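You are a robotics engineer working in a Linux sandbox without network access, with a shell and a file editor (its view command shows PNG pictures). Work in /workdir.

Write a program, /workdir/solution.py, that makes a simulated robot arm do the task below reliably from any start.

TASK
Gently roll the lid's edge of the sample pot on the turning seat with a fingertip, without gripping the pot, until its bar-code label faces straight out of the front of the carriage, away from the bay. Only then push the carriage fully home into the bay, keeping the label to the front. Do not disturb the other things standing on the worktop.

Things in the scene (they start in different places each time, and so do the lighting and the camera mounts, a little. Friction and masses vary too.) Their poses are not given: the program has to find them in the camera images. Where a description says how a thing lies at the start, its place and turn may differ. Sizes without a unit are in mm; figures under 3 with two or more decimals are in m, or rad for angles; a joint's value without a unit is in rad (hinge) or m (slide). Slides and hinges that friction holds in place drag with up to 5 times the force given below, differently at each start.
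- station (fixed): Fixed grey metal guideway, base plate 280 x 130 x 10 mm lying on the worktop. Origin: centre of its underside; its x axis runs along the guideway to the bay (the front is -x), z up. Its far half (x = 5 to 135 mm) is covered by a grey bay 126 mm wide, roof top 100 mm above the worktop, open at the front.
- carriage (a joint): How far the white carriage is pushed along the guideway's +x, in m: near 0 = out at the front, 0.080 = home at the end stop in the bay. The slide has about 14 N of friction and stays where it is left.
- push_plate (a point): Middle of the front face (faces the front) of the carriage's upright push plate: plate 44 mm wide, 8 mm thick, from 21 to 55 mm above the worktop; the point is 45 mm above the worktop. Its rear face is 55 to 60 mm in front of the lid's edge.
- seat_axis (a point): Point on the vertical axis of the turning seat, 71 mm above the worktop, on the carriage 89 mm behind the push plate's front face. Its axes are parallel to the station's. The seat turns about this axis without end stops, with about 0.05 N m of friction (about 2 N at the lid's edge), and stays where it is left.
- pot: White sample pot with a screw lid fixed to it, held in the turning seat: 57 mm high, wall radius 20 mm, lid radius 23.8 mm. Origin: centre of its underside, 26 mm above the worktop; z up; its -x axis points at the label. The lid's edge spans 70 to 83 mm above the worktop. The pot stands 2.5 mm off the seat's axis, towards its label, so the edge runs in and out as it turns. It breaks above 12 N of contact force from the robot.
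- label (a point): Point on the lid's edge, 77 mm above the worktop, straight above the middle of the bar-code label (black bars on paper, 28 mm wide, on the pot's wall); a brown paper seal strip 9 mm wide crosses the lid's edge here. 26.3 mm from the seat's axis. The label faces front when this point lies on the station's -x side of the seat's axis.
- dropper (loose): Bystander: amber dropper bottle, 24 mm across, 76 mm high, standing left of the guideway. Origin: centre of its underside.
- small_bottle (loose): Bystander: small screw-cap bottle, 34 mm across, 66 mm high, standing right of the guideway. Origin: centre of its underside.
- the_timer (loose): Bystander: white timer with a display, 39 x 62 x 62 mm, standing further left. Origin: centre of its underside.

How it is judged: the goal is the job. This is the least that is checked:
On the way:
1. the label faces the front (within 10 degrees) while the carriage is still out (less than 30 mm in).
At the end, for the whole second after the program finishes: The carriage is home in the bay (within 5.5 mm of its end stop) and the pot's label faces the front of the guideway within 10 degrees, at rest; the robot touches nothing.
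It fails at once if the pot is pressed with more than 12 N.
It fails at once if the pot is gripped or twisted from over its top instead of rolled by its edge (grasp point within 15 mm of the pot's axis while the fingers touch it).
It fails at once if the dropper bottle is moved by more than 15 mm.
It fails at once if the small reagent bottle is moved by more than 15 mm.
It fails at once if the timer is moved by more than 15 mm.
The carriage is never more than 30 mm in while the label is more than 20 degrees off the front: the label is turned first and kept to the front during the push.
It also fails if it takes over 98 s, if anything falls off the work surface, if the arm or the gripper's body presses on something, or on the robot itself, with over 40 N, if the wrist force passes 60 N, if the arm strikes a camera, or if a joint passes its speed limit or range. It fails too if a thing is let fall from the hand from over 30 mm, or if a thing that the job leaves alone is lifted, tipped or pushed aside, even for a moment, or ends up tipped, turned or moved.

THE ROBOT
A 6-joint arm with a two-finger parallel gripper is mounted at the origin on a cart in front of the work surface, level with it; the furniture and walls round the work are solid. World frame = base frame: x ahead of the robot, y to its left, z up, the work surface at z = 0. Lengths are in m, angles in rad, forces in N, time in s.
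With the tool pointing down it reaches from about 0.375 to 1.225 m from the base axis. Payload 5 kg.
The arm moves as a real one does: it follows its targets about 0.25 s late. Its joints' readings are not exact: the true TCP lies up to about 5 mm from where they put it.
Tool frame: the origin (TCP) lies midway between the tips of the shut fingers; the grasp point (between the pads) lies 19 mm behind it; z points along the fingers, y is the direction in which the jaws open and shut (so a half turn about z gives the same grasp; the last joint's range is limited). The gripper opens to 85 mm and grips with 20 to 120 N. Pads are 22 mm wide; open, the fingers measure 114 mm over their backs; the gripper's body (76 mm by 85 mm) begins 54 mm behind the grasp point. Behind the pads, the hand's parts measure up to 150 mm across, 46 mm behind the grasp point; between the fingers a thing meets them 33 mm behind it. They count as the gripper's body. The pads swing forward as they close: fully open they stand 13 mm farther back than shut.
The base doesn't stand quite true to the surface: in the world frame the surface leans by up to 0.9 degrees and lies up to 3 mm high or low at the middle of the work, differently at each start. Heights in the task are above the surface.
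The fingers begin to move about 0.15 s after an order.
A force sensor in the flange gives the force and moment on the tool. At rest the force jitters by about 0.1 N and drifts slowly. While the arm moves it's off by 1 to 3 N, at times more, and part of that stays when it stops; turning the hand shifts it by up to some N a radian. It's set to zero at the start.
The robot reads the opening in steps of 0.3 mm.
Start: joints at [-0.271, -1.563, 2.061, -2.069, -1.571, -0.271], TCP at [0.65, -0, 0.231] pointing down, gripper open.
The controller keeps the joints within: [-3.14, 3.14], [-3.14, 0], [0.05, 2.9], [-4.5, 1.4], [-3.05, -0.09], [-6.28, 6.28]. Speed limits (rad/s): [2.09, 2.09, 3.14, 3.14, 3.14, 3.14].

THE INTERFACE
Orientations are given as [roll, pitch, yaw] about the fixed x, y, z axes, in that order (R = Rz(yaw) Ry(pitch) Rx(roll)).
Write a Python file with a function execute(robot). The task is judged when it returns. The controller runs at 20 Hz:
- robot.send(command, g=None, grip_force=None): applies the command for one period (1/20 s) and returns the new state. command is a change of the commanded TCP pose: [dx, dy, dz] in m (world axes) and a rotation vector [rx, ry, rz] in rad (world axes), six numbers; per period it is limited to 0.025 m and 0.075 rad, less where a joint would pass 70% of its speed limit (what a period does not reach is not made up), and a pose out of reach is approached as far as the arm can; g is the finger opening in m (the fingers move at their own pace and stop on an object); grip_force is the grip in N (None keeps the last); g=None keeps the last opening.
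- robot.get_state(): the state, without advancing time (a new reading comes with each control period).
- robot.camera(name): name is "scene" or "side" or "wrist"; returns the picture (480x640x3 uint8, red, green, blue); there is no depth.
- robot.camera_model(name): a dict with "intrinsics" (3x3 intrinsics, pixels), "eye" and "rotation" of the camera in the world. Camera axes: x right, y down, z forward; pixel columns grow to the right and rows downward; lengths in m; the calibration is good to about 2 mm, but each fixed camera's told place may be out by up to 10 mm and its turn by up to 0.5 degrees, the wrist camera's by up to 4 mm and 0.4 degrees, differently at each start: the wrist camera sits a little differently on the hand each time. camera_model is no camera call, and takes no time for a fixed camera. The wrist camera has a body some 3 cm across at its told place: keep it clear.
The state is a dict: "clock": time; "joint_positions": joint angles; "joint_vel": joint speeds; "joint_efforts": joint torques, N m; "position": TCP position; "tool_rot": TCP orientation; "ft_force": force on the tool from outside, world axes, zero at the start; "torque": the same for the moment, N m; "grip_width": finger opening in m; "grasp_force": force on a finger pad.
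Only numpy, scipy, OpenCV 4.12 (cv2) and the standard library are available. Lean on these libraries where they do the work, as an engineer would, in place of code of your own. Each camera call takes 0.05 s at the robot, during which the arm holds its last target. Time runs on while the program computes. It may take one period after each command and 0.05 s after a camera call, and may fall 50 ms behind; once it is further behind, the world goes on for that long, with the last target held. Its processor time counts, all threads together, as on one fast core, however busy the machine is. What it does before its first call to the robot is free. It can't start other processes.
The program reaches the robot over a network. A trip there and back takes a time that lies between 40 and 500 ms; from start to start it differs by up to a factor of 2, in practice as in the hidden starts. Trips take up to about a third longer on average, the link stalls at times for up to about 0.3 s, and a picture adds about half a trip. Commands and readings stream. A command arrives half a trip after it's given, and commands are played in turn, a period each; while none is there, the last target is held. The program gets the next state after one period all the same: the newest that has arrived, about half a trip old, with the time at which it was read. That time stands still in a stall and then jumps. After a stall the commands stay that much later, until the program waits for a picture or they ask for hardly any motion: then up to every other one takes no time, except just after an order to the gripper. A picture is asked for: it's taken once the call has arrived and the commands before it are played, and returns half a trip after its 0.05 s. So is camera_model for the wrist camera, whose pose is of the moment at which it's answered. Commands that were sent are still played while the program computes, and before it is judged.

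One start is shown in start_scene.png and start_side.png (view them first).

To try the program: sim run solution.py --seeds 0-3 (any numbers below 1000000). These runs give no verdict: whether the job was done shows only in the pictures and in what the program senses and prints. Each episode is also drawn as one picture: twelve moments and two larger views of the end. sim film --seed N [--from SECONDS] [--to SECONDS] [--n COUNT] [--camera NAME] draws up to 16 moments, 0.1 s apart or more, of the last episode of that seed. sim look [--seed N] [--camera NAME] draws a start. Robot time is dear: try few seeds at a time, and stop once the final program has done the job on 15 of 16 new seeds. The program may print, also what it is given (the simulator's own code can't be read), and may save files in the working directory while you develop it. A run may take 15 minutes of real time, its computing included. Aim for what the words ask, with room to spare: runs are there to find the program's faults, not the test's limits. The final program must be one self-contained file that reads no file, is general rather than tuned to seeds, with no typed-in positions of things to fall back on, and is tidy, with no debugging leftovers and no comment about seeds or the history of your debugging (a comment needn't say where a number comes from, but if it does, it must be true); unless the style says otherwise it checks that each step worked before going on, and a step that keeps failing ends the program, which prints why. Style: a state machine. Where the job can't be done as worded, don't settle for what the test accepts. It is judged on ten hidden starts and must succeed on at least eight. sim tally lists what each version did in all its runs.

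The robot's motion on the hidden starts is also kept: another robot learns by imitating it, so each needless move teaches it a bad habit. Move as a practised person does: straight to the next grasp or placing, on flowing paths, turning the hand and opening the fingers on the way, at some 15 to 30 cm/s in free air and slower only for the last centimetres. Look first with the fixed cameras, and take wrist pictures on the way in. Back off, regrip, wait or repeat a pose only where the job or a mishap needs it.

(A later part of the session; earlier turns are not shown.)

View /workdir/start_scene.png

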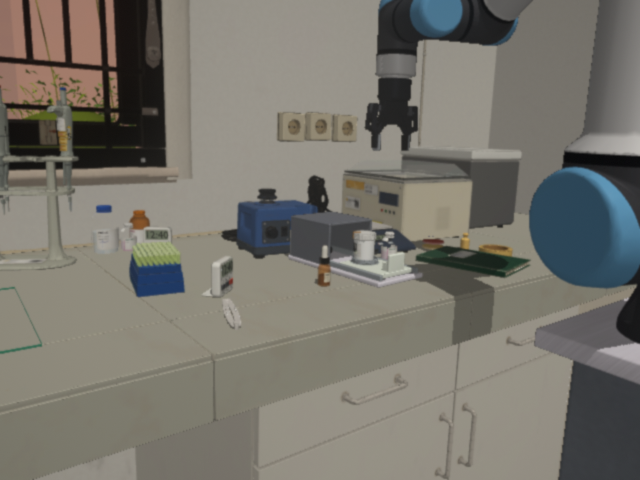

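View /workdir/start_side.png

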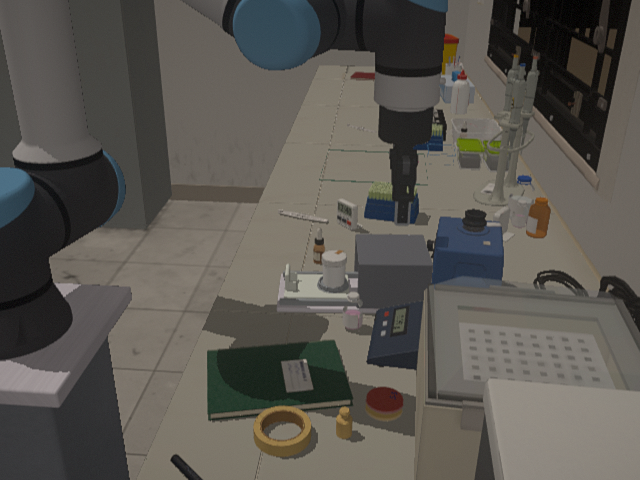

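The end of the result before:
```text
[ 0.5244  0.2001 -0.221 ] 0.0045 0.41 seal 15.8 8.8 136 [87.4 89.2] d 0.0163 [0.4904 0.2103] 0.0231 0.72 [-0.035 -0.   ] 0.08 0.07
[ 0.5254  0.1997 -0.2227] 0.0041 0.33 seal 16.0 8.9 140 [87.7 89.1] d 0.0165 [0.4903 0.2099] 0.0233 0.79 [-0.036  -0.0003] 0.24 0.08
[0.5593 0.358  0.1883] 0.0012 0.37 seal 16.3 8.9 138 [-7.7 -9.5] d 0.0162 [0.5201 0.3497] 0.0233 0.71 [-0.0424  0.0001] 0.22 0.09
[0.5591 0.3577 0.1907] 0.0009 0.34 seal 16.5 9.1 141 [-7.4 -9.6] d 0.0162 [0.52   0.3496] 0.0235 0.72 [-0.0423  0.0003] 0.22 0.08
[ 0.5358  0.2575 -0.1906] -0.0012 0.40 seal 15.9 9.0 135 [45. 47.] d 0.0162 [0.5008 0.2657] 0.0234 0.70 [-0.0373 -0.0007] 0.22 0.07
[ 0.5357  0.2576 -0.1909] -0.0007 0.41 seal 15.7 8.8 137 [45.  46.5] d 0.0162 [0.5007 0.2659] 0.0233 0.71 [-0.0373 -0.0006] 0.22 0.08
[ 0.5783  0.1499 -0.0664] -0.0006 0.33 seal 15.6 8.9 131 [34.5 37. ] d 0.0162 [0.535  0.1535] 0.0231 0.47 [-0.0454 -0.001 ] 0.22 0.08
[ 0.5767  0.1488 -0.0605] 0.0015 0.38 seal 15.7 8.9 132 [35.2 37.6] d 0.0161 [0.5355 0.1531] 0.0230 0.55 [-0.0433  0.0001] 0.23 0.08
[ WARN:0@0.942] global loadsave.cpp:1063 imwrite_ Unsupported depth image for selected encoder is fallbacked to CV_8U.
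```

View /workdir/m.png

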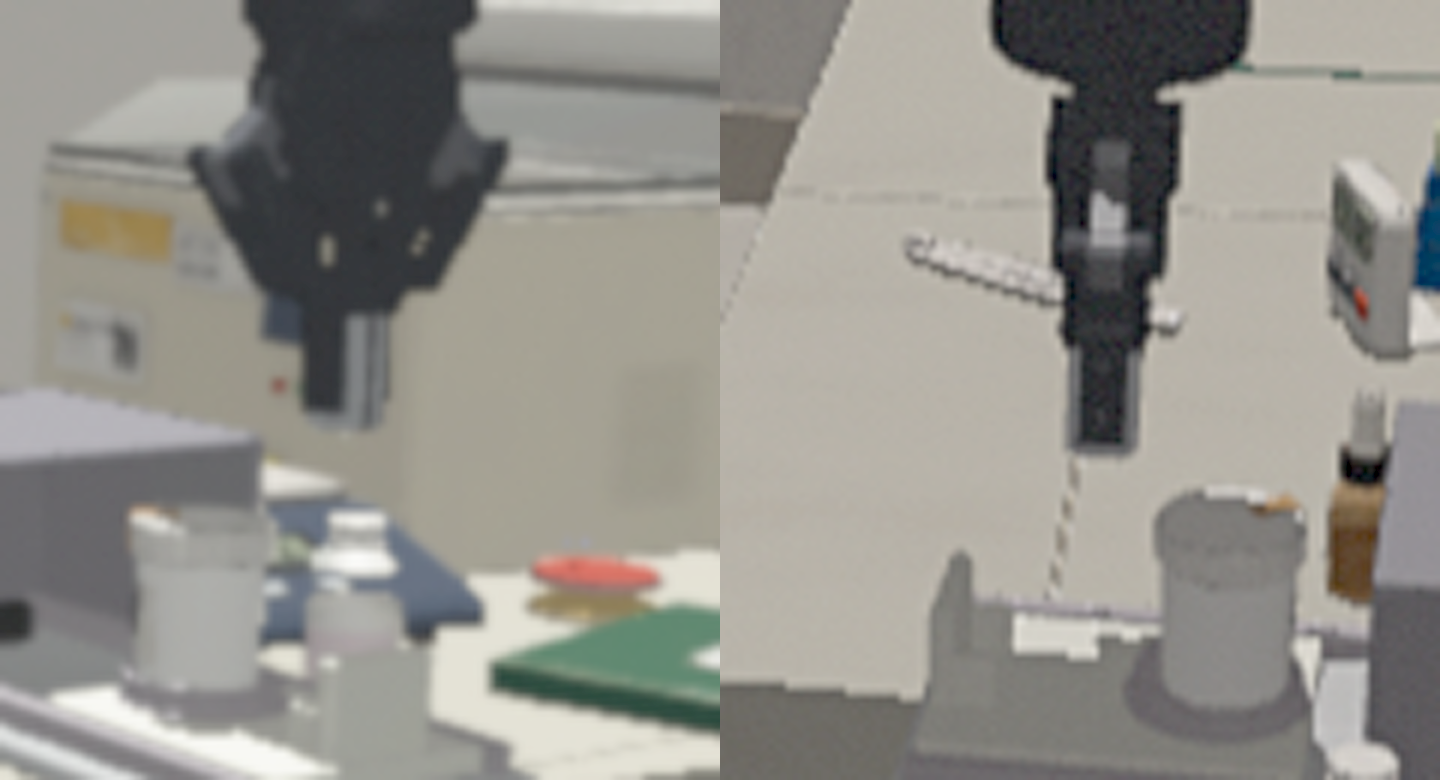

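```bash
cd /workdir; cat > ex_common.py <<'E'
import pickle,os
class X:
    def __init__(s,robot):
        s.r=robot;s.d={};d=s.d
        for n in ['scene','side']:
            d[n]=robot.camera(n); d[n+'_m']=robot.camera_model(n)
        s.pose,sc,_=find_station([fixed_view(d[n],d[n+'_m']) for n in ['scene','side']])
        d['pose']=s.pose
        s.s=robot.get_state(); s.p=np.array(s.s['position']); s.yaw=0; s.log=d['log']=[]; d['w']=[]; s.tag=''; s.g=0.; s.gf=40; s.bias=np.zeros(3)
    def to(s,q,y=None):
        y=s.yaw if y is None else y
        s.s=s.r.send(np.r_[q-s.p,0,0,y-s.yaw],g=s.g,grip_force=s.gf);s.p=np.array(q);s.yaw=y;s.log.append((s.p.copy(),y,s.s,s.tag,s.bias))
        s.F=s.s['ft_force']-s.bias
    def move(s,q,T,y=None):
        y=s.yaw if y is None else y
        n=int(T/DT);p0=s.p.copy();y0=s.yaw
        for i in range(1,n+1):
            u=i/n;u=u*u*(3-2*u); s.to(p0+(q-p0)*u,y0+(y-y0)*u)
    def wait(s,T): s.move(s.p.copy(),T)
    def zero(s):
        s.wait(.7); s.bias=np.mean([l[2]['ft_force'] for l in s.log[-5:]],0)
    def look(s,first=False):
        im,m=s.r.camera('wrist'),s.r.camera_model('wrist'); s.d['w'].append((im,m,s.r.get_state()))
        v=fixed_view(im,m)
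        if first: s.pose,s.dz,_=fit_roof(v,s.pose)
        near=to_world(s.pose,(-.038,0,0))[0,0,:2]
        c,a,l,w,area=find_seal(v,near,LID_TOP+s.dz)
        if unit(a)@(c-near)<0:a+=np.pi
        s.cen,r,q=fit_lid(v,c-.0163*unit(a),LID_TOP+s.dz)
        s.a=np.arctan2(*(c-s.cen)[::-1]); s.seat=s.cen-POT_OFFSET*unit(s.a)
        print('look',round(s.s['clock'],1),s.cen.round(4),s.seat.round(4),np.degrees(wrap(np.array([a,s.a])-s.pose[2])).round(1),round(r,4),round(q,2),round(s.dz,4))
    def save(s,name): pickle.dump(s.d,open('data/%s.pkl'%name,'wb'))
E
cat > e2_main.py <<'E'
def execute(robot):
    x=X(robot)
    x.move(to_world(x.pose,(-.085,0,.125))[0,0],1.6,x.pose[2]); x.wait(.7); x.look(True)
    z=.069+x.dz
    for i,deg in enumerate([180,150,120,90]):
        u=unit(x.pose[2]+np.radians(deg))
        x.tag='m'; x.move(np.r_[x.cen+u*.047,z],.8,x.pose[2]); x.zero(); x.look()
        x.tag='t%d'%deg
        for k in range(200):
            x.to(x.p-np.r_[u,0]*.0001)
            if np.linalg.norm(x.F[:2])>2.5:break
        x.wait(1.0)
        if np.linalg.norm(x.F[:2])<5: x.move(x.p-np.r_[u,0]*.0002,.1);x.wait(1.0)
        x.look()
        x.tag='m'; x.move(np.r_[x.cen+u*.047,z],.4)
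    x.save('e2')
E
cat base.py vis.py ex_common.py e2_main.py > e2.py; sim run e2.py --seeds 0
cat > t4.py <<'E'
import pickle,numpy as np,sys
np.set_printoptions(precision=2,suppress=True,linewidth=170)
d=pickle.load(open('data/e2.pkl','rb'))
c=np.array([.4903,.2099,0])
for tag in ['t180','t150','t120','t90']:
    L=[l for l in d['log'] if l[3]==tag];print(tag)
    for p,y,s,t,b in L[-60::2]: print(round(s['clock'],2),'cmd %.2f act %.2f'%(np.linalg.norm((p-c)[:2])*1e3,np.linalg.norm((s['position']-c)[:2])*1e3),s['ft_force']-b,s['torque'],round(s['grasp_force'],2),s['grip_width'])
E
python3 t4.py
```

```text
seed 0: ran (41.63 s, 0.23 s of it while the program computed)
  peaks (forces smoothed over 0.04 s; joint_speed as a share of its limit): {'wrist_N': 13.52, 'joint_speed': 0.16}
  printed:
    look 2.7 [0.4902 0.2099] [0.4901 0.2074] [101.4 101.5] 0.0234 0.78 0.0042
    look 4.5 [0.4903 0.2101] [0.4902 0.2076] [101.1 102.5] 0.0233 0.72 0.0042
    look 13.5 [0.4902 0.2101] [0.4903 0.2076] [101.1 103.3] 0.0234 0.62 0.0042
    look 15.6 [0.4901 0.2101] [0.4901 0.2076] [102.7 102.7] 0.0233 0.6 0.0042
    look 23.1 [0.4901 0.2101] [0.4901 0.2076] [101.1 103.6] 0.0234 0.61 0.0042
    look 25.2 [0.4899 0.2099] [0.49   0.2074] [101.6 103.7] 0.0232 0.56 0.0042
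    look 32.1 [0.4898 0.2097] [0.4899 0.2072] [102.7 103.7] 0.0232 0.51 0.0042
    look 34.2 [0.4899 0.2095] [0.49  0.207] [101.5 105.3] 0.023 0.45 0.0042
    look 39.6 [0.4898 0.2093] [0.49   0.2068] [102.7 105.6] 0.0229 0.55 0.0042
seed 0 drawn, picture: /workdir/pics/film_13_0.png
1 run
t180
10.53 cmd 35.53 act 36.18 [-0.2   0.05  0.05] [-0.   -0.02 -0.01] 0.0 0.0
10.63 cmd 35.33 act 36.03 [-0.2  -0.18  0.4 ] [-0.01 -0.04 -0.01] 0.0 0.0
10.73 cmd 35.13 act 35.80 [-0.27 -0.08 -0.16] [-0.   -0.04 -0.02] 0.0 0.0
10.84 cmd 34.93 act 35.57 [-0.22  0.03  0.18] [-0.   -0.03 -0.01] 0.0 0.0
10.93 cmd 34.73 act 35.41 [-0.4   0.07  0.02] [ 0.   -0.03  0.  ] 0.0 0.0
11.03 cmd 34.53 act 35.16 [-0.35 -0.06  0.18] [-0.01 -0.03  0.  ] 0.0 0.0
11.14 cmd 34.33 act 34.99 [-0.72 -0.16  0.15] [-0.   -0.03 -0.01] 0.0 0.0
11.22 cmd 34.13 act 34.82 [-0.23  0.01  0.06] [-0.01 -0.02 -0.  ] 0.0 0.0
11.33 cmd 33.93 act 34.59 [-0.64 -0.03 -0.13] [-0.01 -0.03 -0.  ] 0.0 0.0
11.44 cmd 33.73 act 34.38 [-0.52 -0.11 -0.33] [-0.   -0.03 -0.01] 0.0 0.0
11.54 cmd 33.53 act 34.17 [-0.46  0.   -0.32] [ 0.   -0.02 -0.01] 0.0 0.0
11.63 cmd 33.33 act 34.03 [-0.68 -0.09  0.3 ] [-0.01 -0.03 -0.01] 0.0 0.0
11.73 cmd 33.13 act 33.79 [-0.07  0.06 -0.13] [-0.01 -0.03 -0.  ] 0.0 0.0
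11.84 cmd 32.93 act 33.56 [-0.44 -0.14 -0.13] [-0.01 -0.04 -0.01] 0.0 0.0
11.93 cmd 32.73 act 33.39 [-0.04 -0.   -0.08] [-0.   -0.04 -0.02] 0.0 0.0
12.04 cmd 32.53 act 33.16 [-0.3  -0.   -0.04] [-0.01 -0.02 -0.  ] 0.0 0.0
12.14 cmd 32.33 act 32.97 [-0.16  0.06 -0.29] [-0.01 -0.04 -0.01] 0.0 0.0
12.24 cmd 32.13 act 32.77 [-0.25  0.15 -0.32] [-0.   -0.01 -0.02] 0.0 0.0
12.33 cmd 31.93 act 32.61 [-0.06  0.38  0.12] [ 0.   -0.03 -0.01] 0.0 0.0
12.43 cmd 31.73 act 32.45 [-2.33  0.74  1.44] [ 0.11  0.47 -0.  ] 0.91 0.0
12.54 cmd 31.63 act 32.35 [-4.21  0.92  3.43] [ 0.22  1.04 -0.02] 2.02 -0.0
12.63 cmd 31.63 act 32.27 [-6.29  1.44  5.81] [0.32 1.57 0.  ] 3.02 -0.0
12.74 cmd 31.63 act 32.19 [-7.89  1.51  7.53] [0.4  2.08 0.01] 3.96 -0.0
12.84 cmd 31.63 act 32.10 [-8.78  1.72  8.42] [0.43 2.31 0.01] 4.44 -0.0
12.93 cmd 31.63 act 32.10 [-9.56  1.95  8.74] [0.44 2.46 0.02] 4.67 -0.0
13.04 cmd 31.63 act 32.10 [-9.62  1.9   9.28] [0.44 2.53 0.01] 4.81 -0.0
13.13 cmd 31.63 act 32.08 [-9.85  1.93  9.45] [0.46 2.57 0.01] 4.87 -0.0
13.24 cmd 31.63 act 32.10 [-9.76  1.78  9.34] [0.47 2.57 0.  ] 4.9 -0.0
13.32 cmd 31.63 act 32.11 [-9.9   1.7   9.11] [0.46 2.59 0.01] 4.91 -0.0
13.44 cmd 31.63 act 32.11 [-9.96  1.9   9.19] [0.45 2.58 0.01] 4.92 -0.0
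t150
20.14 cmd 38.55 act 39.18 [-0.11  0.56  0.29] [ 0.01 -0.05  0.  ] 0.0 0.0
20.24 cmd 38.35 act 39.01 [-0.06  0.83  0.31] [ 0.   -0.03 -0.01] 0.0 0.0
20.33 cmd 38.15 act 38.82 [0.06 0.84 0.21] [ 0.01 -0.04 -0.02] 0.0 0.0
20.44 cmd 37.95 act 38.58 [0.26 0.88 0.13] [-0.   -0.03 -0.  ] 0.0 0.0
20.54 cmd 37.75 act 38.41 [0.17 0.57 0.32] [ 0.   -0.04  0.  ] 0.0 0.0
20.64 cmd 37.55 act 38.23 [0.33 0.3  0.03] [ 0.01 -0.04 -0.02] 0.0 0.0
20.73 cmd 37.35 act 37.99 [0.1  1.01 0.02] [-0.01 -0.04 -0.01] 0.0 0.0
20.84 cmd 37.15 act 37.80 [0.26 0.51 0.18] [ 0.   -0.03 -0.01] 0.0 0.0
20.94 cmd 36.95 act 37.63 [0.   0.45 0.04] [-0.   -0.03 -0.02] 0.0 0.0
21.03 cmd 36.75 act 37.41 [0.08 0.79 0.08] [ 0.02 -0.04 -0.01] 0.0 0.0
21.14 cmd 36.55 act 37.22 [-0.14  0.82  0.28] [ 0.   -0.03 -0.02] 0.0 0.0
21.23 cmd 36.35 act 37.04 [0.37 0.52 0.08] [ 0.   -0.02 -0.01] 0.0 0.0
21.33 cmd 36.15 act 36.84 [0.34 0.78 0.18] [ 0.01 -0.03  0.  ] 0.0 0.0
21.44 cmd 35.95 act 36.62 [-0.13  0.95  0.42] [ 0.01 -0.04 -0.  ] 0.0 0.0
21.52 cmd 35.75 act 36.43 [-0.04  1.18  0.06] [ 0.   -0.04 -0.01] 0.0 0.0
21.64 cmd 35.55 act 36.22 [-0.05  1.02 -0.12] [ 0.01 -0.03 -0.01] 0.0 0.0
21.74 cmd 35.35 act 35.98 [-0.12  0.74  0.02] [ 0.01 -0.03 -0.01] 0.0 0.0
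21.84 cmd 35.15 act 35.83 [0.24 1.   0.15] [-0.   -0.04 -0.01] 0.0 0.0
21.93 cmd 34.95 act 35.62 [-0.15  1.12  0.47] [0.07 0.02 0.  ] 0.16 0.0
22.04 cmd 34.75 act 35.48 [-1.1   1.93  0.61] [ 0.31  0.25 -0.01] 0.72 -0.0
22.14 cmd 34.65 act 35.36 [-1.7   2.77  1.31] [ 0.51  0.49 -0.  ] 1.3 -0.0
22.15 cmd 34.65 act 35.33 [-2.26  2.95  1.08] [ 0.53  0.51 -0.01] 1.35 -0.0
22.15 cmd 34.65 act 35.33 [-2.26  2.95  1.08] [ 0.53  0.51 -0.01] 1.35 -0.0
22.44 cmd 34.65 act 35.11 [-3.9   4.75  2.72] [1.04 1.07 0.  ] 2.71 -0.0
22.52 cmd 34.65 act 35.05 [-4.28  4.82  2.88] [1.08 1.13 0.  ] 2.85 -0.0
22.63 cmd 34.65 act 35.04 [-4.32  4.93  2.83] [ 1.12  1.16 -0.01] 2.94 -0.0
22.73 cmd 34.65 act 35.01 [-4.59  5.35  3.11] [ 1.12  1.17 -0.02] 2.98 -0.0
22.84 cmd 34.65 act 35.02 [-4.34  4.95  3.1 ] [ 1.14  1.19 -0.  ] 3.0 -0.0
22.94 cmd 34.65 act 35.02 [-4.35  5.14  3.22] [ 1.15  1.2  -0.02] 3.01 -0.0
23.04 cmd 34.65 act 34.99 [-4.19  5.21  3.12] [ 1.15  1.19 -0.  ] 3.01 -0.0
t120
29.11 cmd 39.95 act 40.74 [-0.07  0.19  0.46] [ 0.   -0.03 -0.  ] 0.0 0.0
29.22 cmd 39.75 act 40.51 [ 0.23  0.15 -0.22] [ 0.   -0.04 -0.01] 0.0 0.0
29.32 cmd 39.55 act 40.25 [0.03 0.31 0.41] [-0.   -0.03  0.  ] 0.0 0.0
29.42 cmd 39.35 act 40.06 [0.22 0.26 0.4 ] [-0.   -0.04 -0.01] 0.0 0.0
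29.52 cmd 39.15 act 39.84 [-0.11  0.65  0.26] [-0.   -0.05 -0.01] 0.0 0.0
29.61 cmd 38.95 act 39.62 [ 0.09  0.69 -0.08] [ 0.04 -0.02 -0.01] 0.07 0.0
29.72 cmd 38.75 act 39.46 [-0.25  0.81  0.07] [ 0.14  0.01 -0.02] 0.29 -0.0
29.81 cmd 38.55 act 39.30 [-0.21  1.77  0.34] [ 0.28  0.04 -0.01] 0.51 -0.0
29.91 cmd 38.35 act 39.13 [-0.33  2.21 -0.06] [ 0.42  0.08 -0.02] 0.78 -0.0
30.02 cmd 38.25 act 38.95 [-0.65  2.75  0.18] [ 0.62  0.13 -0.01] 1.11 -0.0
30.11 cmd 38.25 act 38.79 [-0.75  2.94  0.32] [ 0.78  0.17 -0.01] 1.41 -0.0
30.15 cmd 38.25 act 38.72 [-0.9   3.3   0.57] [ 0.84  0.18 -0.01] 1.54 -0.0
30.15 cmd 38.25 act 38.72 [-0.9   3.3   0.57] [ 0.84  0.18 -0.01] 1.54 -0.0
30.4 cmd 38.25 act 38.52 [-0.9   4.41  0.68] [ 1.08  0.25 -0.02] 1.97 -0.0
30.5 cmd 38.25 act 38.50 [-0.82  4.46  0.57] [ 1.11  0.25 -0.01] 2.02 -0.0
30.62 cmd 38.25 act 38.46 [-1.03  4.68  1.  ] [ 1.11  0.26 -0.03] 2.05 -0.0
30.71 cmd 38.25 act 38.48 [-0.96  4.55  0.42] [ 1.12  0.27 -0.02] 2.06 -0.0
30.82 cmd 38.25 act 38.48 [-1.05  4.39  0.6 ] [ 1.12  0.26 -0.02] 2.07 -0.0
30.92 cmd 38.25 act 38.48 [-0.95  4.51  0.63] [ 1.13  0.28 -0.01] 2.07 -0.0
31.02 cmd 38.15 act 38.48 [-0.91  4.58  0.63] [ 1.12  0.27 -0.03] 2.07 -0.0
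31.12 cmd 38.05 act 38.47 [-0.94  4.37  0.35] [ 1.13  0.26 -0.02] 2.07 -0.0
31.22 cmd 38.05 act 38.47 [-0.94  4.59  0.82] [ 1.16  0.29 -0.02] 2.13 -0.0
31.32 cmd 38.05 act 38.40 [-0.99  5.    0.78] [ 1.23  0.3  -0.02] 2.25 -0.0
31.42 cmd 38.05 act 38.36 [-0.86  5.05  0.78] [ 1.27  0.32 -0.02] 2.34 -0.0
31.52 cmd 38.05 act 38.35 [-1.06  5.04  0.65] [ 1.3   0.31 -0.02] 2.39 -0.0
31.61 cmd 38.05 act 38.33 [-0.97  5.48  0.82] [ 1.31  0.32 -0.01] 2.41 -0.0
31.72 cmd 38.05 act 38.31 [-0.99  5.31  0.66] [ 1.33  0.32 -0.01] 2.43 -0.0
31.82 cmd 38.05 act 38.29 [-0.96  5.24  0.92] [ 1.33  0.32 -0.03] 2.44 -0.0
31.82 cmd 38.05 act 38.29 [-0.96  5.24  0.92] [ 1.33  0.32 -0.03] 2.44 -0.0
32.02 cmd 38.05 act 38.32 [-1.16  5.16  0.86] [ 1.33  0.32 -0.02] 2.44 -0.0
t90
36.65 cmd 42.64 act 43.29 [ 0.19  0.26 -0.15] [ 0.01 -0.03 -0.  ] 0.0 0.0
36.75 cmd 42.44 act 43.10 [0.03 0.14 0.06] [-0.01 -0.02 -0.01] 0.0 0.0
36.85 cmd 42.24 act 42.88 [0.17 0.31 0.34] [-0.   -0.04 -0.02] 0.0 0.0
36.95 cmd 42.04 act 42.71 [0.76 0.6  0.36] [ 0.01 -0.03 -0.01] 0.0 0.0
37.04 cmd 41.84 act 42.54 [ 0.49  0.12 -0.17] [ 0.01 -0.03 -0.01] 0.0 0.0
37.15 cmd 41.64 act 42.29 [0.29 0.14 0.32] [-0.01 -0.04 -0.01] 0.0 0.0
37.25 cmd 41.44 act 42.12 [0.5  0.14 0.01] [ 0.01 -0.03 -0.01] 0.0 0.0
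37.35 cmd 41.24 act 41.90 [0.18 0.21 0.06] [-0.01 -0.03 -0.  ] 0.0 0.0
37.45 cmd 41.04 act 41.69 [ 0.48  0.19 -0.16] [-0.01 -0.05 -0.01] 0.0 0.0
37.55 cmd 40.84 act 41.50 [ 0.75 -0.04 -0.01] [-0.01 -0.04 -0.02] 0.0 0.0
37.63 cmd 40.64 act 41.33 [ 0.73 -0.16  0.1 ] [-0.01 -0.03 -0.02] 0.0 0.0
37.74 cmd 40.44 act 41.12 [ 0.18 -0.04  0.36] [-0.01 -0.03 -0.01] 0.0 0.0
37.85 cmd 40.24 act 40.92 [ 0.35 -0.05  0.35] [-0.01 -0.04 -0.02] 0.0 0.0
37.95 cmd 40.04 act 40.71 [0.59 0.26 0.46] [ 0.01 -0.05 -0.02] 0.0 0.0
38.05 cmd 39.84 act 40.56 [ 0.2  -0.04  0.11] [ 0.   -0.04 -0.02] 0.0 0.0
38.15 cmd 39.64 act 40.29 [0.38 0.04 0.09] [ 0.   -0.03 -0.02] 0.0 0.0
38.25 cmd 39.44 act 40.12 [ 0.38 -0.03 -0.09] [-0.02 -0.04 -0.02] 0.0 0.0
38.34 cmd 39.24 act 39.94 [ 0.73 -0.07  0.19] [-0.01 -0.05 -0.  ] 0.0 0.0
38.43 cmd 39.04 act 39.74 [0.84 0.35 0.34] [ 0.13 -0.07 -0.02] 0.26 -0.0
38.55 cmd 38.84 act 39.60 [1.01 2.23 0.08] [ 0.52 -0.13 -0.01] 0.96 -0.0
38.65 cmd 38.74 act 39.44 [ 1.18  3.46 -0.42] [ 0.86 -0.19 -0.01] 1.59 -0.0
38.74 cmd 38.74 act 39.34 [ 1.09  4.67 -0.31] [ 1.19 -0.24 -0.01] 2.18 -0.0
38.81 cmd 38.74 act 39.26 [ 1.35  5.35 -0.44] [ 1.41 -0.29 -0.01] 2.55 -0.0
38.94 cmd 38.74 act 39.19 [ 1.93  6.42 -0.84] [ 1.65 -0.3  -0.  ] 3.0 -0.0
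39.05 cmd 38.74 act 39.14 [ 1.84  6.59 -0.31] [ 1.75 -0.34 -0.01] 3.18 -0.0
39.14 cmd 38.74 act 39.14 [ 1.76  6.94 -0.39] [ 1.79 -0.35 -0.01] 3.25 -0.0
39.25 cmd 38.74 act 39.11 [ 1.6   6.91 -0.49] [ 1.81 -0.34 -0.  ] 3.29 -0.0
39.34 cmd 38.74 act 39.10 [ 1.89  6.8  -0.53] [ 1.82 -0.35  0.  ] 3.31 -0.0
39.44 cmd 38.74 act 39.13 [ 1.88  6.93 -0.75] [ 1.83 -0.35  0.  ] 3.32 -0.0
39.55 cmd 38.74 act 39.13 [ 1.71  6.85 -0.76] [ 1.83 -0.35  0.  ] 3.32 -0.0
```

```bash
cd /workdir; cat > e3_main.py <<'E'
def execute(robot):
    x=X(robot); x.g=.02
    x.move(to_world(x.pose,(-.085,0,.125))[0,0],1.6,x.pose[2]); x.wait(.7); x.look(True)
    z=.069+x.dz
    u=unit(x.pose[2]+np.pi/2)
    x.move(np.r_[x.cen+u*.053,.12],.8)
    for i,gf in enumerate([20,120]):
        x.gf=gf
        x.tag='m'; x.move(np.r_[x.cen+u*.0525,z],.8,x.pose[2]); x.zero()
        x.tag='t%d'%gf
        for k in range(110):
            x.to(x.p-np.r_[u,0]*.0001)
            if np.linalg.norm(x.F[:2])>6:break
        x.wait(.7)
        x.look()
        x.move(np.r_[x.cen+u*.0525,z],2)
    x.save('e3')
E
cat base.py vis.py ex_common.py e3_main.py > e3.py; sim run e3.py --seeds 0
cat > t4.py <<'E'
import pickle,numpy as np,sys,cv2
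np.set_printoptions(precision=2,suppress=True,linewidth=170)
d=pickle.load(open('data/e3.pkl','rb'))
c=np.array([.4903,.2099,0])
for tag in ['t20','t120']:
    L=[l for l in d['log'] if l[3]==tag];print(tag)
    for p,y,s,t,b in L[20::3]: print(round(s['clock'],2),'cmd %.2f act %.2f'%(np.linalg.norm((p-c)[:2])*1e3,np.linalg.norm((s['position']-c)[:2])*1e3),s['ft_force']-b,s['torque'],round(s['grasp_force'],2),round(s['grip_width'],4))
cv2.imwrite('m.png',np.hstack([w[0] for w in d['w']])[...,::-1])
E
python3 t4.py
```

View /workdir/m.png

```text
seed 0: ran (18.02 s, 0.23 s of it while the program computed)
  peaks (forces smoothed over 0.04 s; joint_speed as a share of its limit): {'wrist_N': 10.83, 'joint_speed': 0.16}
  printed:
    look 2.7 [0.4902 0.21  ] [0.4901 0.2075] [101.5 101.5] 0.0234 0.79 0.0042
    look 8.0 [0.4892 0.2098] [0.4893 0.2073] [102.7 103.5] 0.0233 0.45 0.0042
    look 14.4 [0.489 0.21 ] [0.489  0.2075] [102.7 102.7] 0.0234 0.47 0.0042
seed 0 drawn, picture: /workdir/pics/film_14_0.png
1 run
t20
6.32 cmd 50.42 act 51.08 [ 0.22  0.29 -0.23] [-0.01 -0.04 -0.01] 0.0 0.0199
6.47 cmd 50.12 act 50.80 [0.02 0.46 0.07] [ 0.   -0.03 -0.01] 0.0 0.0199
6.61 cmd 49.82 act 50.50 [ 0.28  0.65 -0.34] [-0.01 -0.04 -0.01] 0.0 0.0199
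6.76 cmd 49.52 act 50.21 [0.12 0.58 0.05] [-0.   -0.05  0.  ] 0.0 0.0199
6.92 cmd 49.22 act 49.90 [-0.11  0.56 -0.16] [ 0.   -0.04  0.  ] 0.0 0.0199
7.07 cmd 48.92 act 49.63 [ 0.25  2.13 -0.16] [ 0.43 -0.1  -0.02] 0.79 0.0199
7.22 cmd 48.62 act 49.47 [ 0.44  4.13 -0.38] [ 0.96 -0.18 -0.  ] 1.74 0.0199
7.37 cmd 48.32 act 49.26 [ 0.9   6.23 -0.61] [ 1.51 -0.27 -0.01] 2.73 0.0199
7.52 cmd 48.32 act 49.09 [ 1.42  7.91 -0.71] [ 2.06 -0.35 -0.01] 3.73 0.0199
7.66 cmd 48.32 act 49.00 [ 1.69  9.58 -0.9 ] [ 2.43 -0.42 -0.01] 4.4 0.0199
7.81 cmd 48.32 act 48.92 [ 1.86  9.89 -1.13] [ 2.62 -0.44 -0.02] 4.7 0.0199
7.97 cmd 48.32 act 48.91 [ 1.81 10.18 -1.1 ] [ 2.66 -0.47 -0.02] 4.81 0.0199
8.35 cmd 48.35 act 48.87 [ 1.79 10.26 -0.71] [ 2.7  -0.47 -0.01] 4.86 0.0199
8.51 cmd 48.49 act 48.88 [ 1.91 10.4  -1.17] [ 2.68 -0.47 -0.02] 4.84 0.0199
8.66 cmd 48.72 act 48.94 [ 1.67 10.03 -1.18] [ 2.62 -0.43 -0.03] 4.73 0.0199
8.81 cmd 49.04 act 49.02 [ 1.69  9.2  -0.82] [ 2.41 -0.42 -0.01] 4.37 0.0199
8.96 cmd 49.41 act 49.14 [ 1.98  7.69 -0.95] [ 2.   -0.44 -0.  ] 3.62 0.0199
9.11 cmd 49.82 act 49.35 [ 1.52  5.4  -1.04] [ 1.41 -0.45  0.  ] 2.61 0.0199
9.26 cmd 50.25 act 49.57 [ 1.51  3.   -0.93] [ 0.75 -0.45  0.02] 1.44 0.0199
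9.41 cmd 50.68 act 49.82 [ 0.83  0.96 -0.11] [ 0.12 -0.23  0.01] 0.28 0.0199
9.56 cmd 51.09 act 50.17 [ 0.45  0.52 -0.1 ] [-0.01 -0.03 -0.02] 0.0 0.0199
9.71 cmd 51.46 act 50.57 [ 0.23  0.22 -0.37] [-0.02 -0.04 -0.02] 0.0 0.0199
9.86 cmd 51.78 act 50.96 [-0.18  0.08 -0.23] [-0.02 -0.03 -0.01] 0.0 0.0199
9.99 cmd 52.01 act 51.34 [ 0.06  0.09 -0.  ] [-0.01 -0.03 -0.02] 0.0 0.0199
10.15 cmd 52.15 act 51.63 [ 0.25  0.2  -0.13] [-0.01 -0.04 -0.02] 0.0 0.0199
t120
12.76 cmd 50.08 act 50.79 [0.09 0.33 0.1 ] [ 0.   -0.05 -0.02] 0.0 0.0199
12.91 cmd 49.78 act 50.51 [ 0.11  0.22 -0.13] [ 0.01 -0.04 -0.01] 0.0 0.0199
13.05 cmd 49.48 act 50.20 [ 0.23  0.26 -0.06] [ 0.   -0.05 -0.01] 0.0 0.0199
13.2 cmd 49.18 act 49.91 [0.27 0.46 0.13] [-0.01 -0.06 -0.01] 0.0 0.0199
13.36 cmd 48.88 act 49.63 [ 0.2   2.08 -0.16] [ 0.45 -0.11 -0.  ] 0.84 0.0199
13.51 cmd 48.58 act 49.46 [ 0.41  3.99 -0.18] [ 0.99 -0.18 -0.01] 1.8 0.0199
13.65 cmd 48.28 act 49.27 [ 0.73  5.93 -0.52] [ 1.5  -0.27 -0.02] 2.73 0.0199
13.81 cmd 48.18 act 49.07 [ 0.84  7.87 -0.57] [ 2.1  -0.36 -0.01] 3.8 0.0199
13.96 cmd 48.18 act 48.92 [ 0.95  9.72 -0.32] [ 2.59 -0.42 -0.  ] 4.7 0.0199
14.1 cmd 48.18 act 48.80 [ 1.29 10.71 -0.52] [ 2.84 -0.47  0.  ] 5.12 0.0199
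14.25 cmd 48.18 act 48.82 [ 1.43 10.98 -0.67] [ 2.93 -0.49 -0.  ] 5.29 0.0199
14.69 cmd 48.19 act 48.80 [ 1.45 11.12 -0.87] [ 2.98 -0.49 -0.01] 5.38 0.0199
14.85 cmd 48.29 act 48.80 [ 1.51 10.87 -0.79] [ 2.97 -0.5  -0.01] 5.37 0.0199
15.0 cmd 48.51 act 48.83 [ 1.36 10.89 -0.96] [ 2.94 -0.48 -0.02] 5.29 0.0199
15.14 cmd 48.83 act 48.90 [ 1.   10.61 -0.89] [ 2.8  -0.39 -0.  ] 5.04 0.0199
15.29 cmd 49.21 act 49.05 [ 0.92  9.27 -0.7 ] [ 2.4  -0.36 -0.  ] 4.31 0.0199
15.45 cmd 49.64 act 49.25 [ 1.01  6.88 -0.56] [ 1.77 -0.31 -0.01] 3.22 0.0199
15.6 cmd 50.10 act 49.46 [ 0.51  3.67 -0.37] [ 1.08 -0.21  0.  ] 1.98 0.0199
15.75 cmd 50.57 act 49.74 [ 0.65  1.42 -0.61] [ 0.37 -0.15 -0.02] 0.67 0.0199
15.89 cmd 51.02 act 50.08 [ 0.07  0.27 -0.2 ] [-0.   -0.02 -0.02] 0.0 0.0199
16.05 cmd 51.44 act 50.54 [-0.23  0.31 -0.27] [-0.   -0.05 -0.01] 0.0 0.0199
16.2 cmd 51.80 act 50.97 [-0.04  0.18 -0.36] [-0.02 -0.03 -0.02] 0.0 0.0199
16.35 cmd 52.08 act 51.33 [-0.19  0.31 -0.01] [-0.01 -0.04  0.01] 0.0 0.0199
16.5 cmd 52.27 act 51.73 [-0.    0.39 -0.34] [-0.01 -0.03 -0.01] 0.0 0.0199
16.64 cmd 52.33 act 51.99 [-0.15  0.5  -0.08] [ 0.01 -0.04 -0.01] 0.0 0.0199
```

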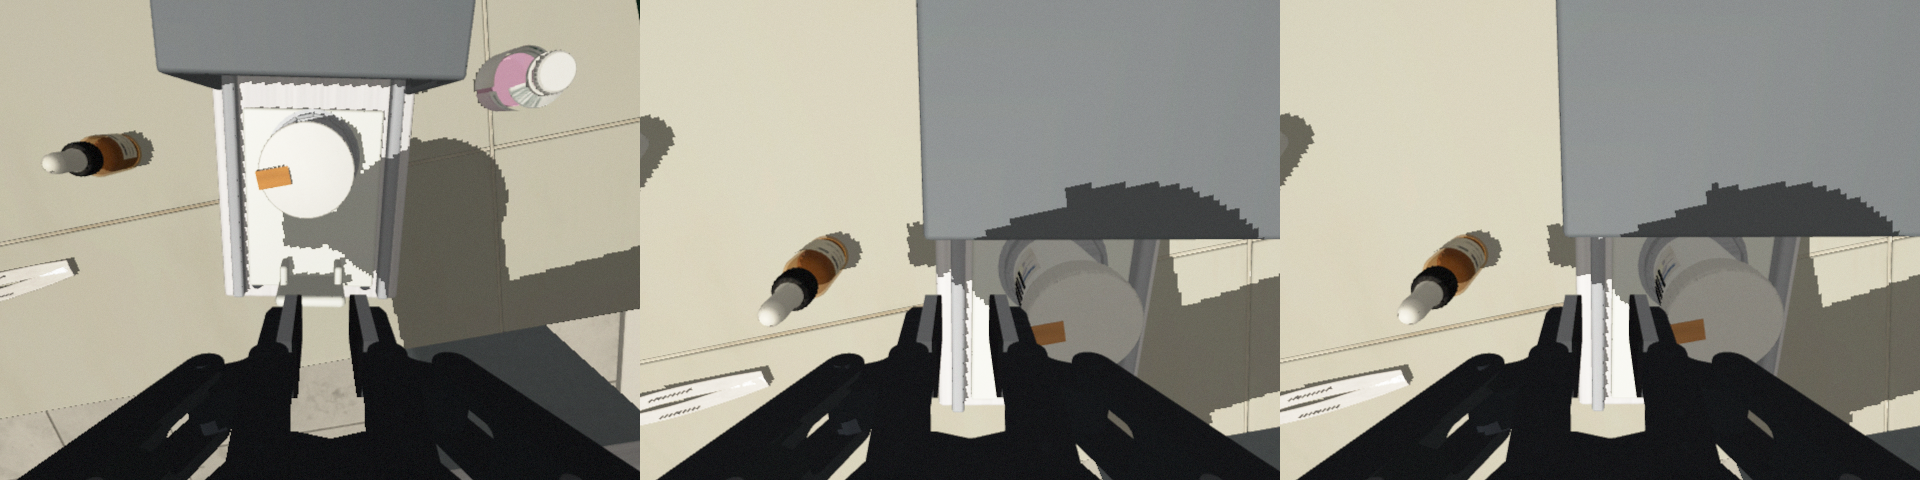

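```bash
cd /workdir; cat > e4_main.py <<'E'
def press(x,u,N,steps,extra=None,kc=15000):
    for k in range(steps):
        n=2*x.s['grasp_force']
        d=np.clip((N-n)*0.000006,-.0002,.00005) if n>.1 else .00006
        x.to(x.p-np.r_[u,0]*d+(0 if extra is None else extra))
def execute(robot):
    x=X(robot)
    x.move(to_world(x.pose,(-.072,0,.125))[0,0],1.6,x.pose[2]); x.wait(.9); x.look(True)
    c=x.cen.copy()
    for deg in [90,-90]:
        u=unit(x.pose[2]+np.radians(deg))
        x.move(np.r_[c-u*.035,.125],2.2 if deg<0 else 1.2,x.pose[2]+np.radians(deg)); x.wait(.9); x.look()
    x.save('c%02d'%len([f for f in os.listdir('data') if f[0]=='c']))
E
cat base.py vis.py ex_common.py e4_main.py > e4.py; for s in 4 5 6 7; do sim run e4.py --seeds $s; done
python3 -c "
import pickle,glob,cv2,numpy as np
ds=[pickle.load(open(f,'rb')) for f in sorted(glob.glob('data/c*'))]
cv2.imwrite('m.png',np.vstack([np.hstack([w[0] for w in d['w']]) for d in ds])[...,::-1])"
```

View /workdir/m.png

```text
seed 4: ran (10.48 s, 0.23 s of it while the program computed)
  peaks (forces smoothed over 0.04 s; joint_speed as a share of its limit): {'wrist_N': 0.73, 'joint_speed': 0.5}
  printed:
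    look 3.0 [0.5542 0.213 ] [0.5523 0.2147] [-30.5 -31.7] 0.0232 0.74 0.0006
    look 5.4 [0.555  0.2141] [0.5532 0.2158] [-30.  -32.8] 0.0233 0.72 0.0006
    look 8.8 [0.553  0.2136] [0.5511 0.2152] [-31.3 -29.3] 0.0232 0.72 0.0006
seed 4 drawn, picture: /workdir/pics/film_15_4.png
1 run
seed 5: ran (10.34 s, 0.22 s of it while the program computed)
  peaks (forces smoothed over 0.04 s; joint_speed as a share of its limit): {'wrist_N': 0.73, 'joint_speed': 0.5}
  printed:
    look 3.1 [0.5469 0.2453] [0.5444 0.2451] [ 0.4 -0.2] 0.0231 0.63 -0.0018
    look 5.5 [0.5461 0.2498] [0.5436 0.2496] [ 1.  -1.5] 0.023 0.7 -0.0018
    look 8.8 [0.5426 0.2436] [0.5401 0.2433] [-0.1  3.1] 0.0235 0.81 -0.0018
seed 5 drawn, picture: /workdir/pics/film_16_5.png
1 run
seed 6: ran (10.48 s, 0.19 s of it while the program computed)
  peaks (forces smoothed over 0.04 s; joint_speed as a share of its limit): {'wrist_N': 1.14, 'joint_speed': 0.5}
  printed:
    look 3.0 [0.4709 0.2556] [0.4687 0.2544] [32.6 34.2] 0.0237 0.78 0.0043
    look 5.4 [0.4736 0.2565] [0.4714 0.2554] [32.6 32. ] 0.0238 0.84 0.0043
    look 8.8 [0.4694 0.2581] [0.4672 0.2568] [31.1 35.3] 0.0237 0.83 0.0043
seed 6 drawn, picture: /workdir/pics/film_17_6.png
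1 run
seed 7: ran (10.14 s, 0.19 s of it while the program computed)
  peaks (forces smoothed over 0.04 s; joint_speed as a share of its limit): {'wrist_N': 1.5, 'joint_speed': 0.5}
  printed:
    look 2.9 [0.456  0.2305] [0.4559 0.228 ] [91.3 94.2] 0.0231 0.63 0.0023
    look 5.2 [0.4562 0.2305] [0.456 0.228] [91.  93.1] 0.0231 0.7 0.0023
    look 8.6 [0.4564 0.2307] [0.4562 0.2283] [91.9 92.8] 0.0232 0.61 0.0023
seed 7 drawn, picture: /workdir/pics/film_18_7.png
1 run
```

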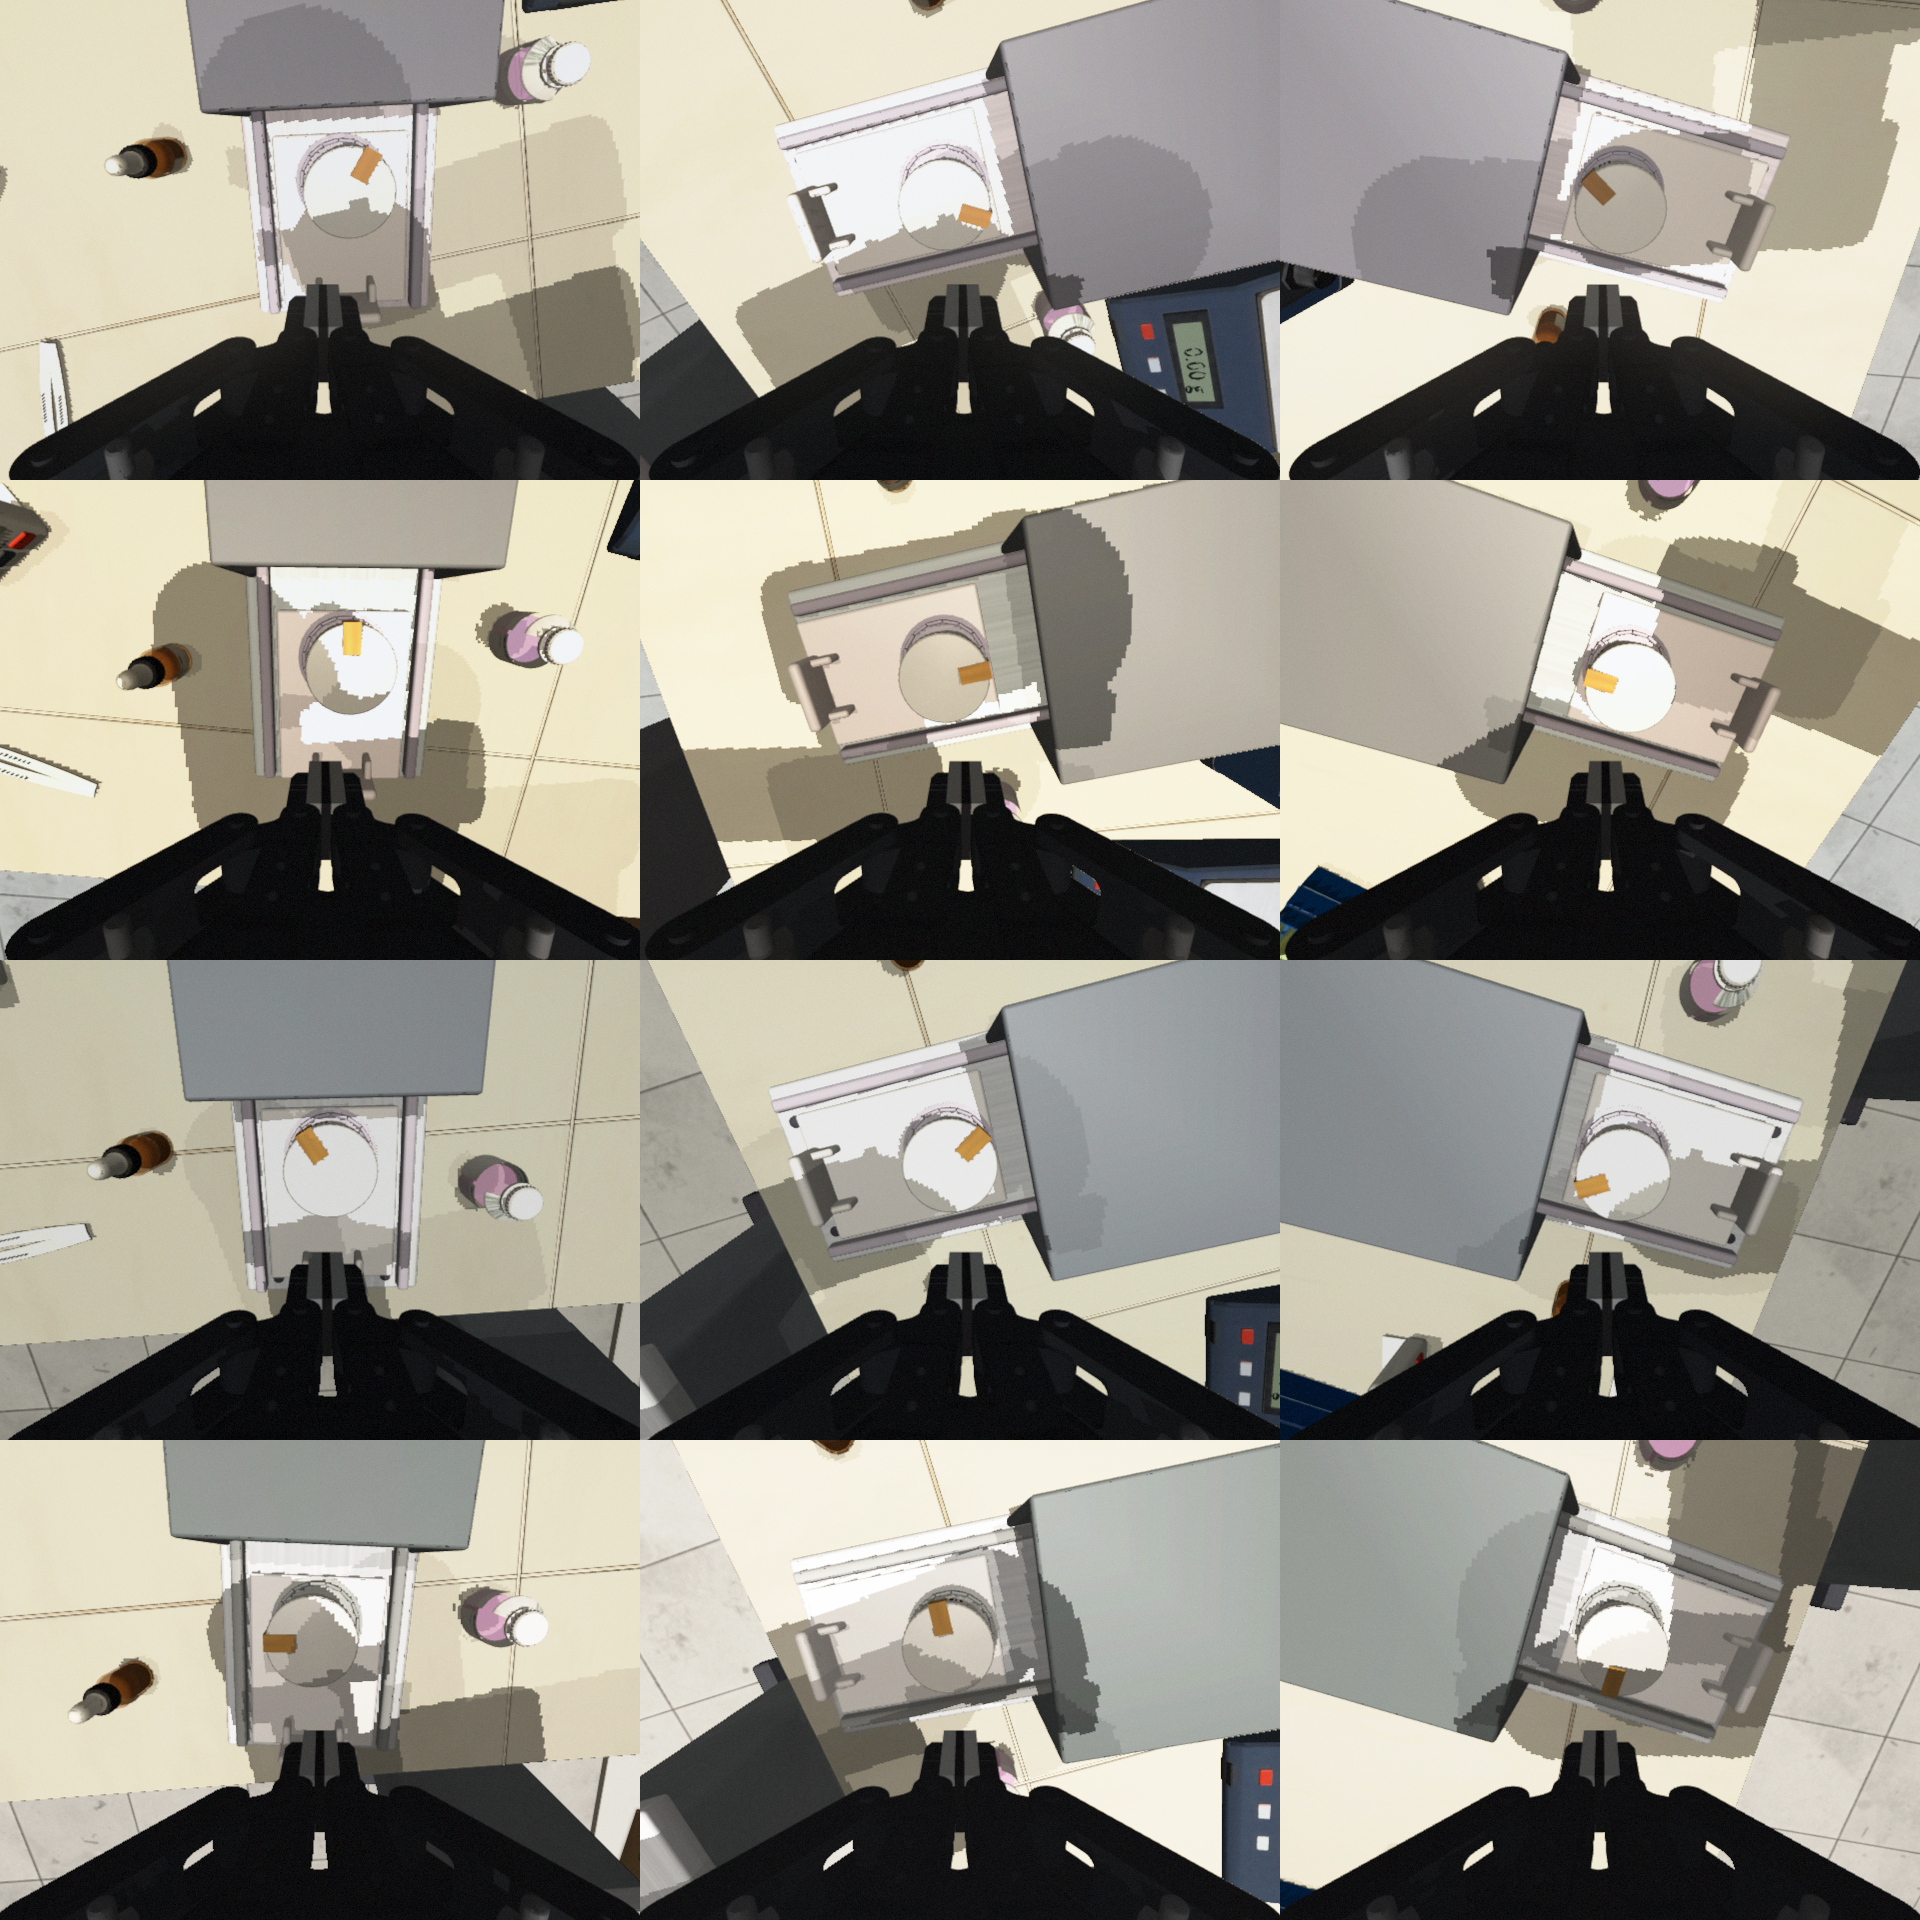

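```bash
cd /workdir; cat >> vis.py <<'E'

def find_tip(view, expected):
    """Pixel at the end of the black strip between the shut pads."""
    u, v = np.round(expected).astype(int)
    value = view.image.max(2).astype(np.float32)
    band = value[v + 22:v + 30, u - 60:u + 61].mean(0)
    dark = np.flatnonzero(band < 42)
    return band, dark
E
cat > t5.py <<'E'
exec(open('base.py').read());exec(open('vis.py').read())
import pickle,glob,time
np.set_printoptions(precision=2,suppress=True,linewidth=220)
ims=[]
for f in sorted(glob.glob('data/c*')):
    d=pickle.load(open(f,'rb'))
    im=d['w'][0][0]; ims.append(cv2.resize(im[270:350,280:370],None,fx=5,fy=5,interpolation=0))
    g=im.max(2)
    print(g[312,290:360]);print(g[275:305,323])
cv2.imwrite('m.png',((np.hstack(ims)/255.)**.5*255).astype(np.uint8)[...,::-1])
E
python3 t5.py
```

View /workdir/m.png

```text
[37 38 33 36 33 36 34 35 33 32 36 33 32 34 52 67 71 70 70 68 72 71 67 68 70 72 69 69 58 29 24 30 29 30 27 25 27 41 65 68 67 64 66 69 67 65 64 67 66 68 67 55 26 32 30 28 29 28 36 26 26 32 26 30 33 32 28 28 43 73]
[162 164 163 160 166 163 164 161 164 100  30  33  32  31  31  29  30  31  31  32  29  33  29  33  27  28  30  31  33  30]
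[ 9 14 15 15 19 17 13 10 11 12 17 12  8 18 16 13 30 47 55 55 54 58 56 56 56 60 57 54 51 52 49 34 10 10  8 15  9 12 15 14 29 55 57 55 56 61 59 55 56 54 57 61 56 57 49 27 12 15 12 16 11 14 17 12 14 15 12 14 15 17]
[210 213 210 213 207 178  90   8  12   7  16  10   9  11   9  18  14   9   7   9  10   7  11  14   8  12  11  13  11  15]
[104   5  15   5  13  12  12  13  13  17  13   7  14   3  11  12  12  23  44  55  56  53  53  58  56  56  56  57  56  57  55  47  18  12   9   9  11  10  13  14  22  46  56  58  58  58  56  61  59  62  59  58  56  53
  44   3   9  12  13   8  16  18  11  14  13  13  14   6  21  16]
[155 155 151 153 156 157 157 152 155 154 157 156 155 155 155 156 130  63   5   4  12  14  13   4   3  12  11   9  12   5]
[11 14 13 13 13 15 18 14 18 13 19 42 60 60 62 59 62 61 58 59 64 63 65 61 58 36 13  8 15  9  9  8 15 22 46 64 64 61 60 62 61 62 63 62 62 61 60 51 28 14 18 14 13 13 13 15  9  5 15 16 14 17 16 18 20 57 96 82 77 81]
[150 152 152 148 148 148 152 151 150 153 152 149 150 152 150  85  26  32  27  29  33  28  30  23  18  20  22  25  19  21]
```

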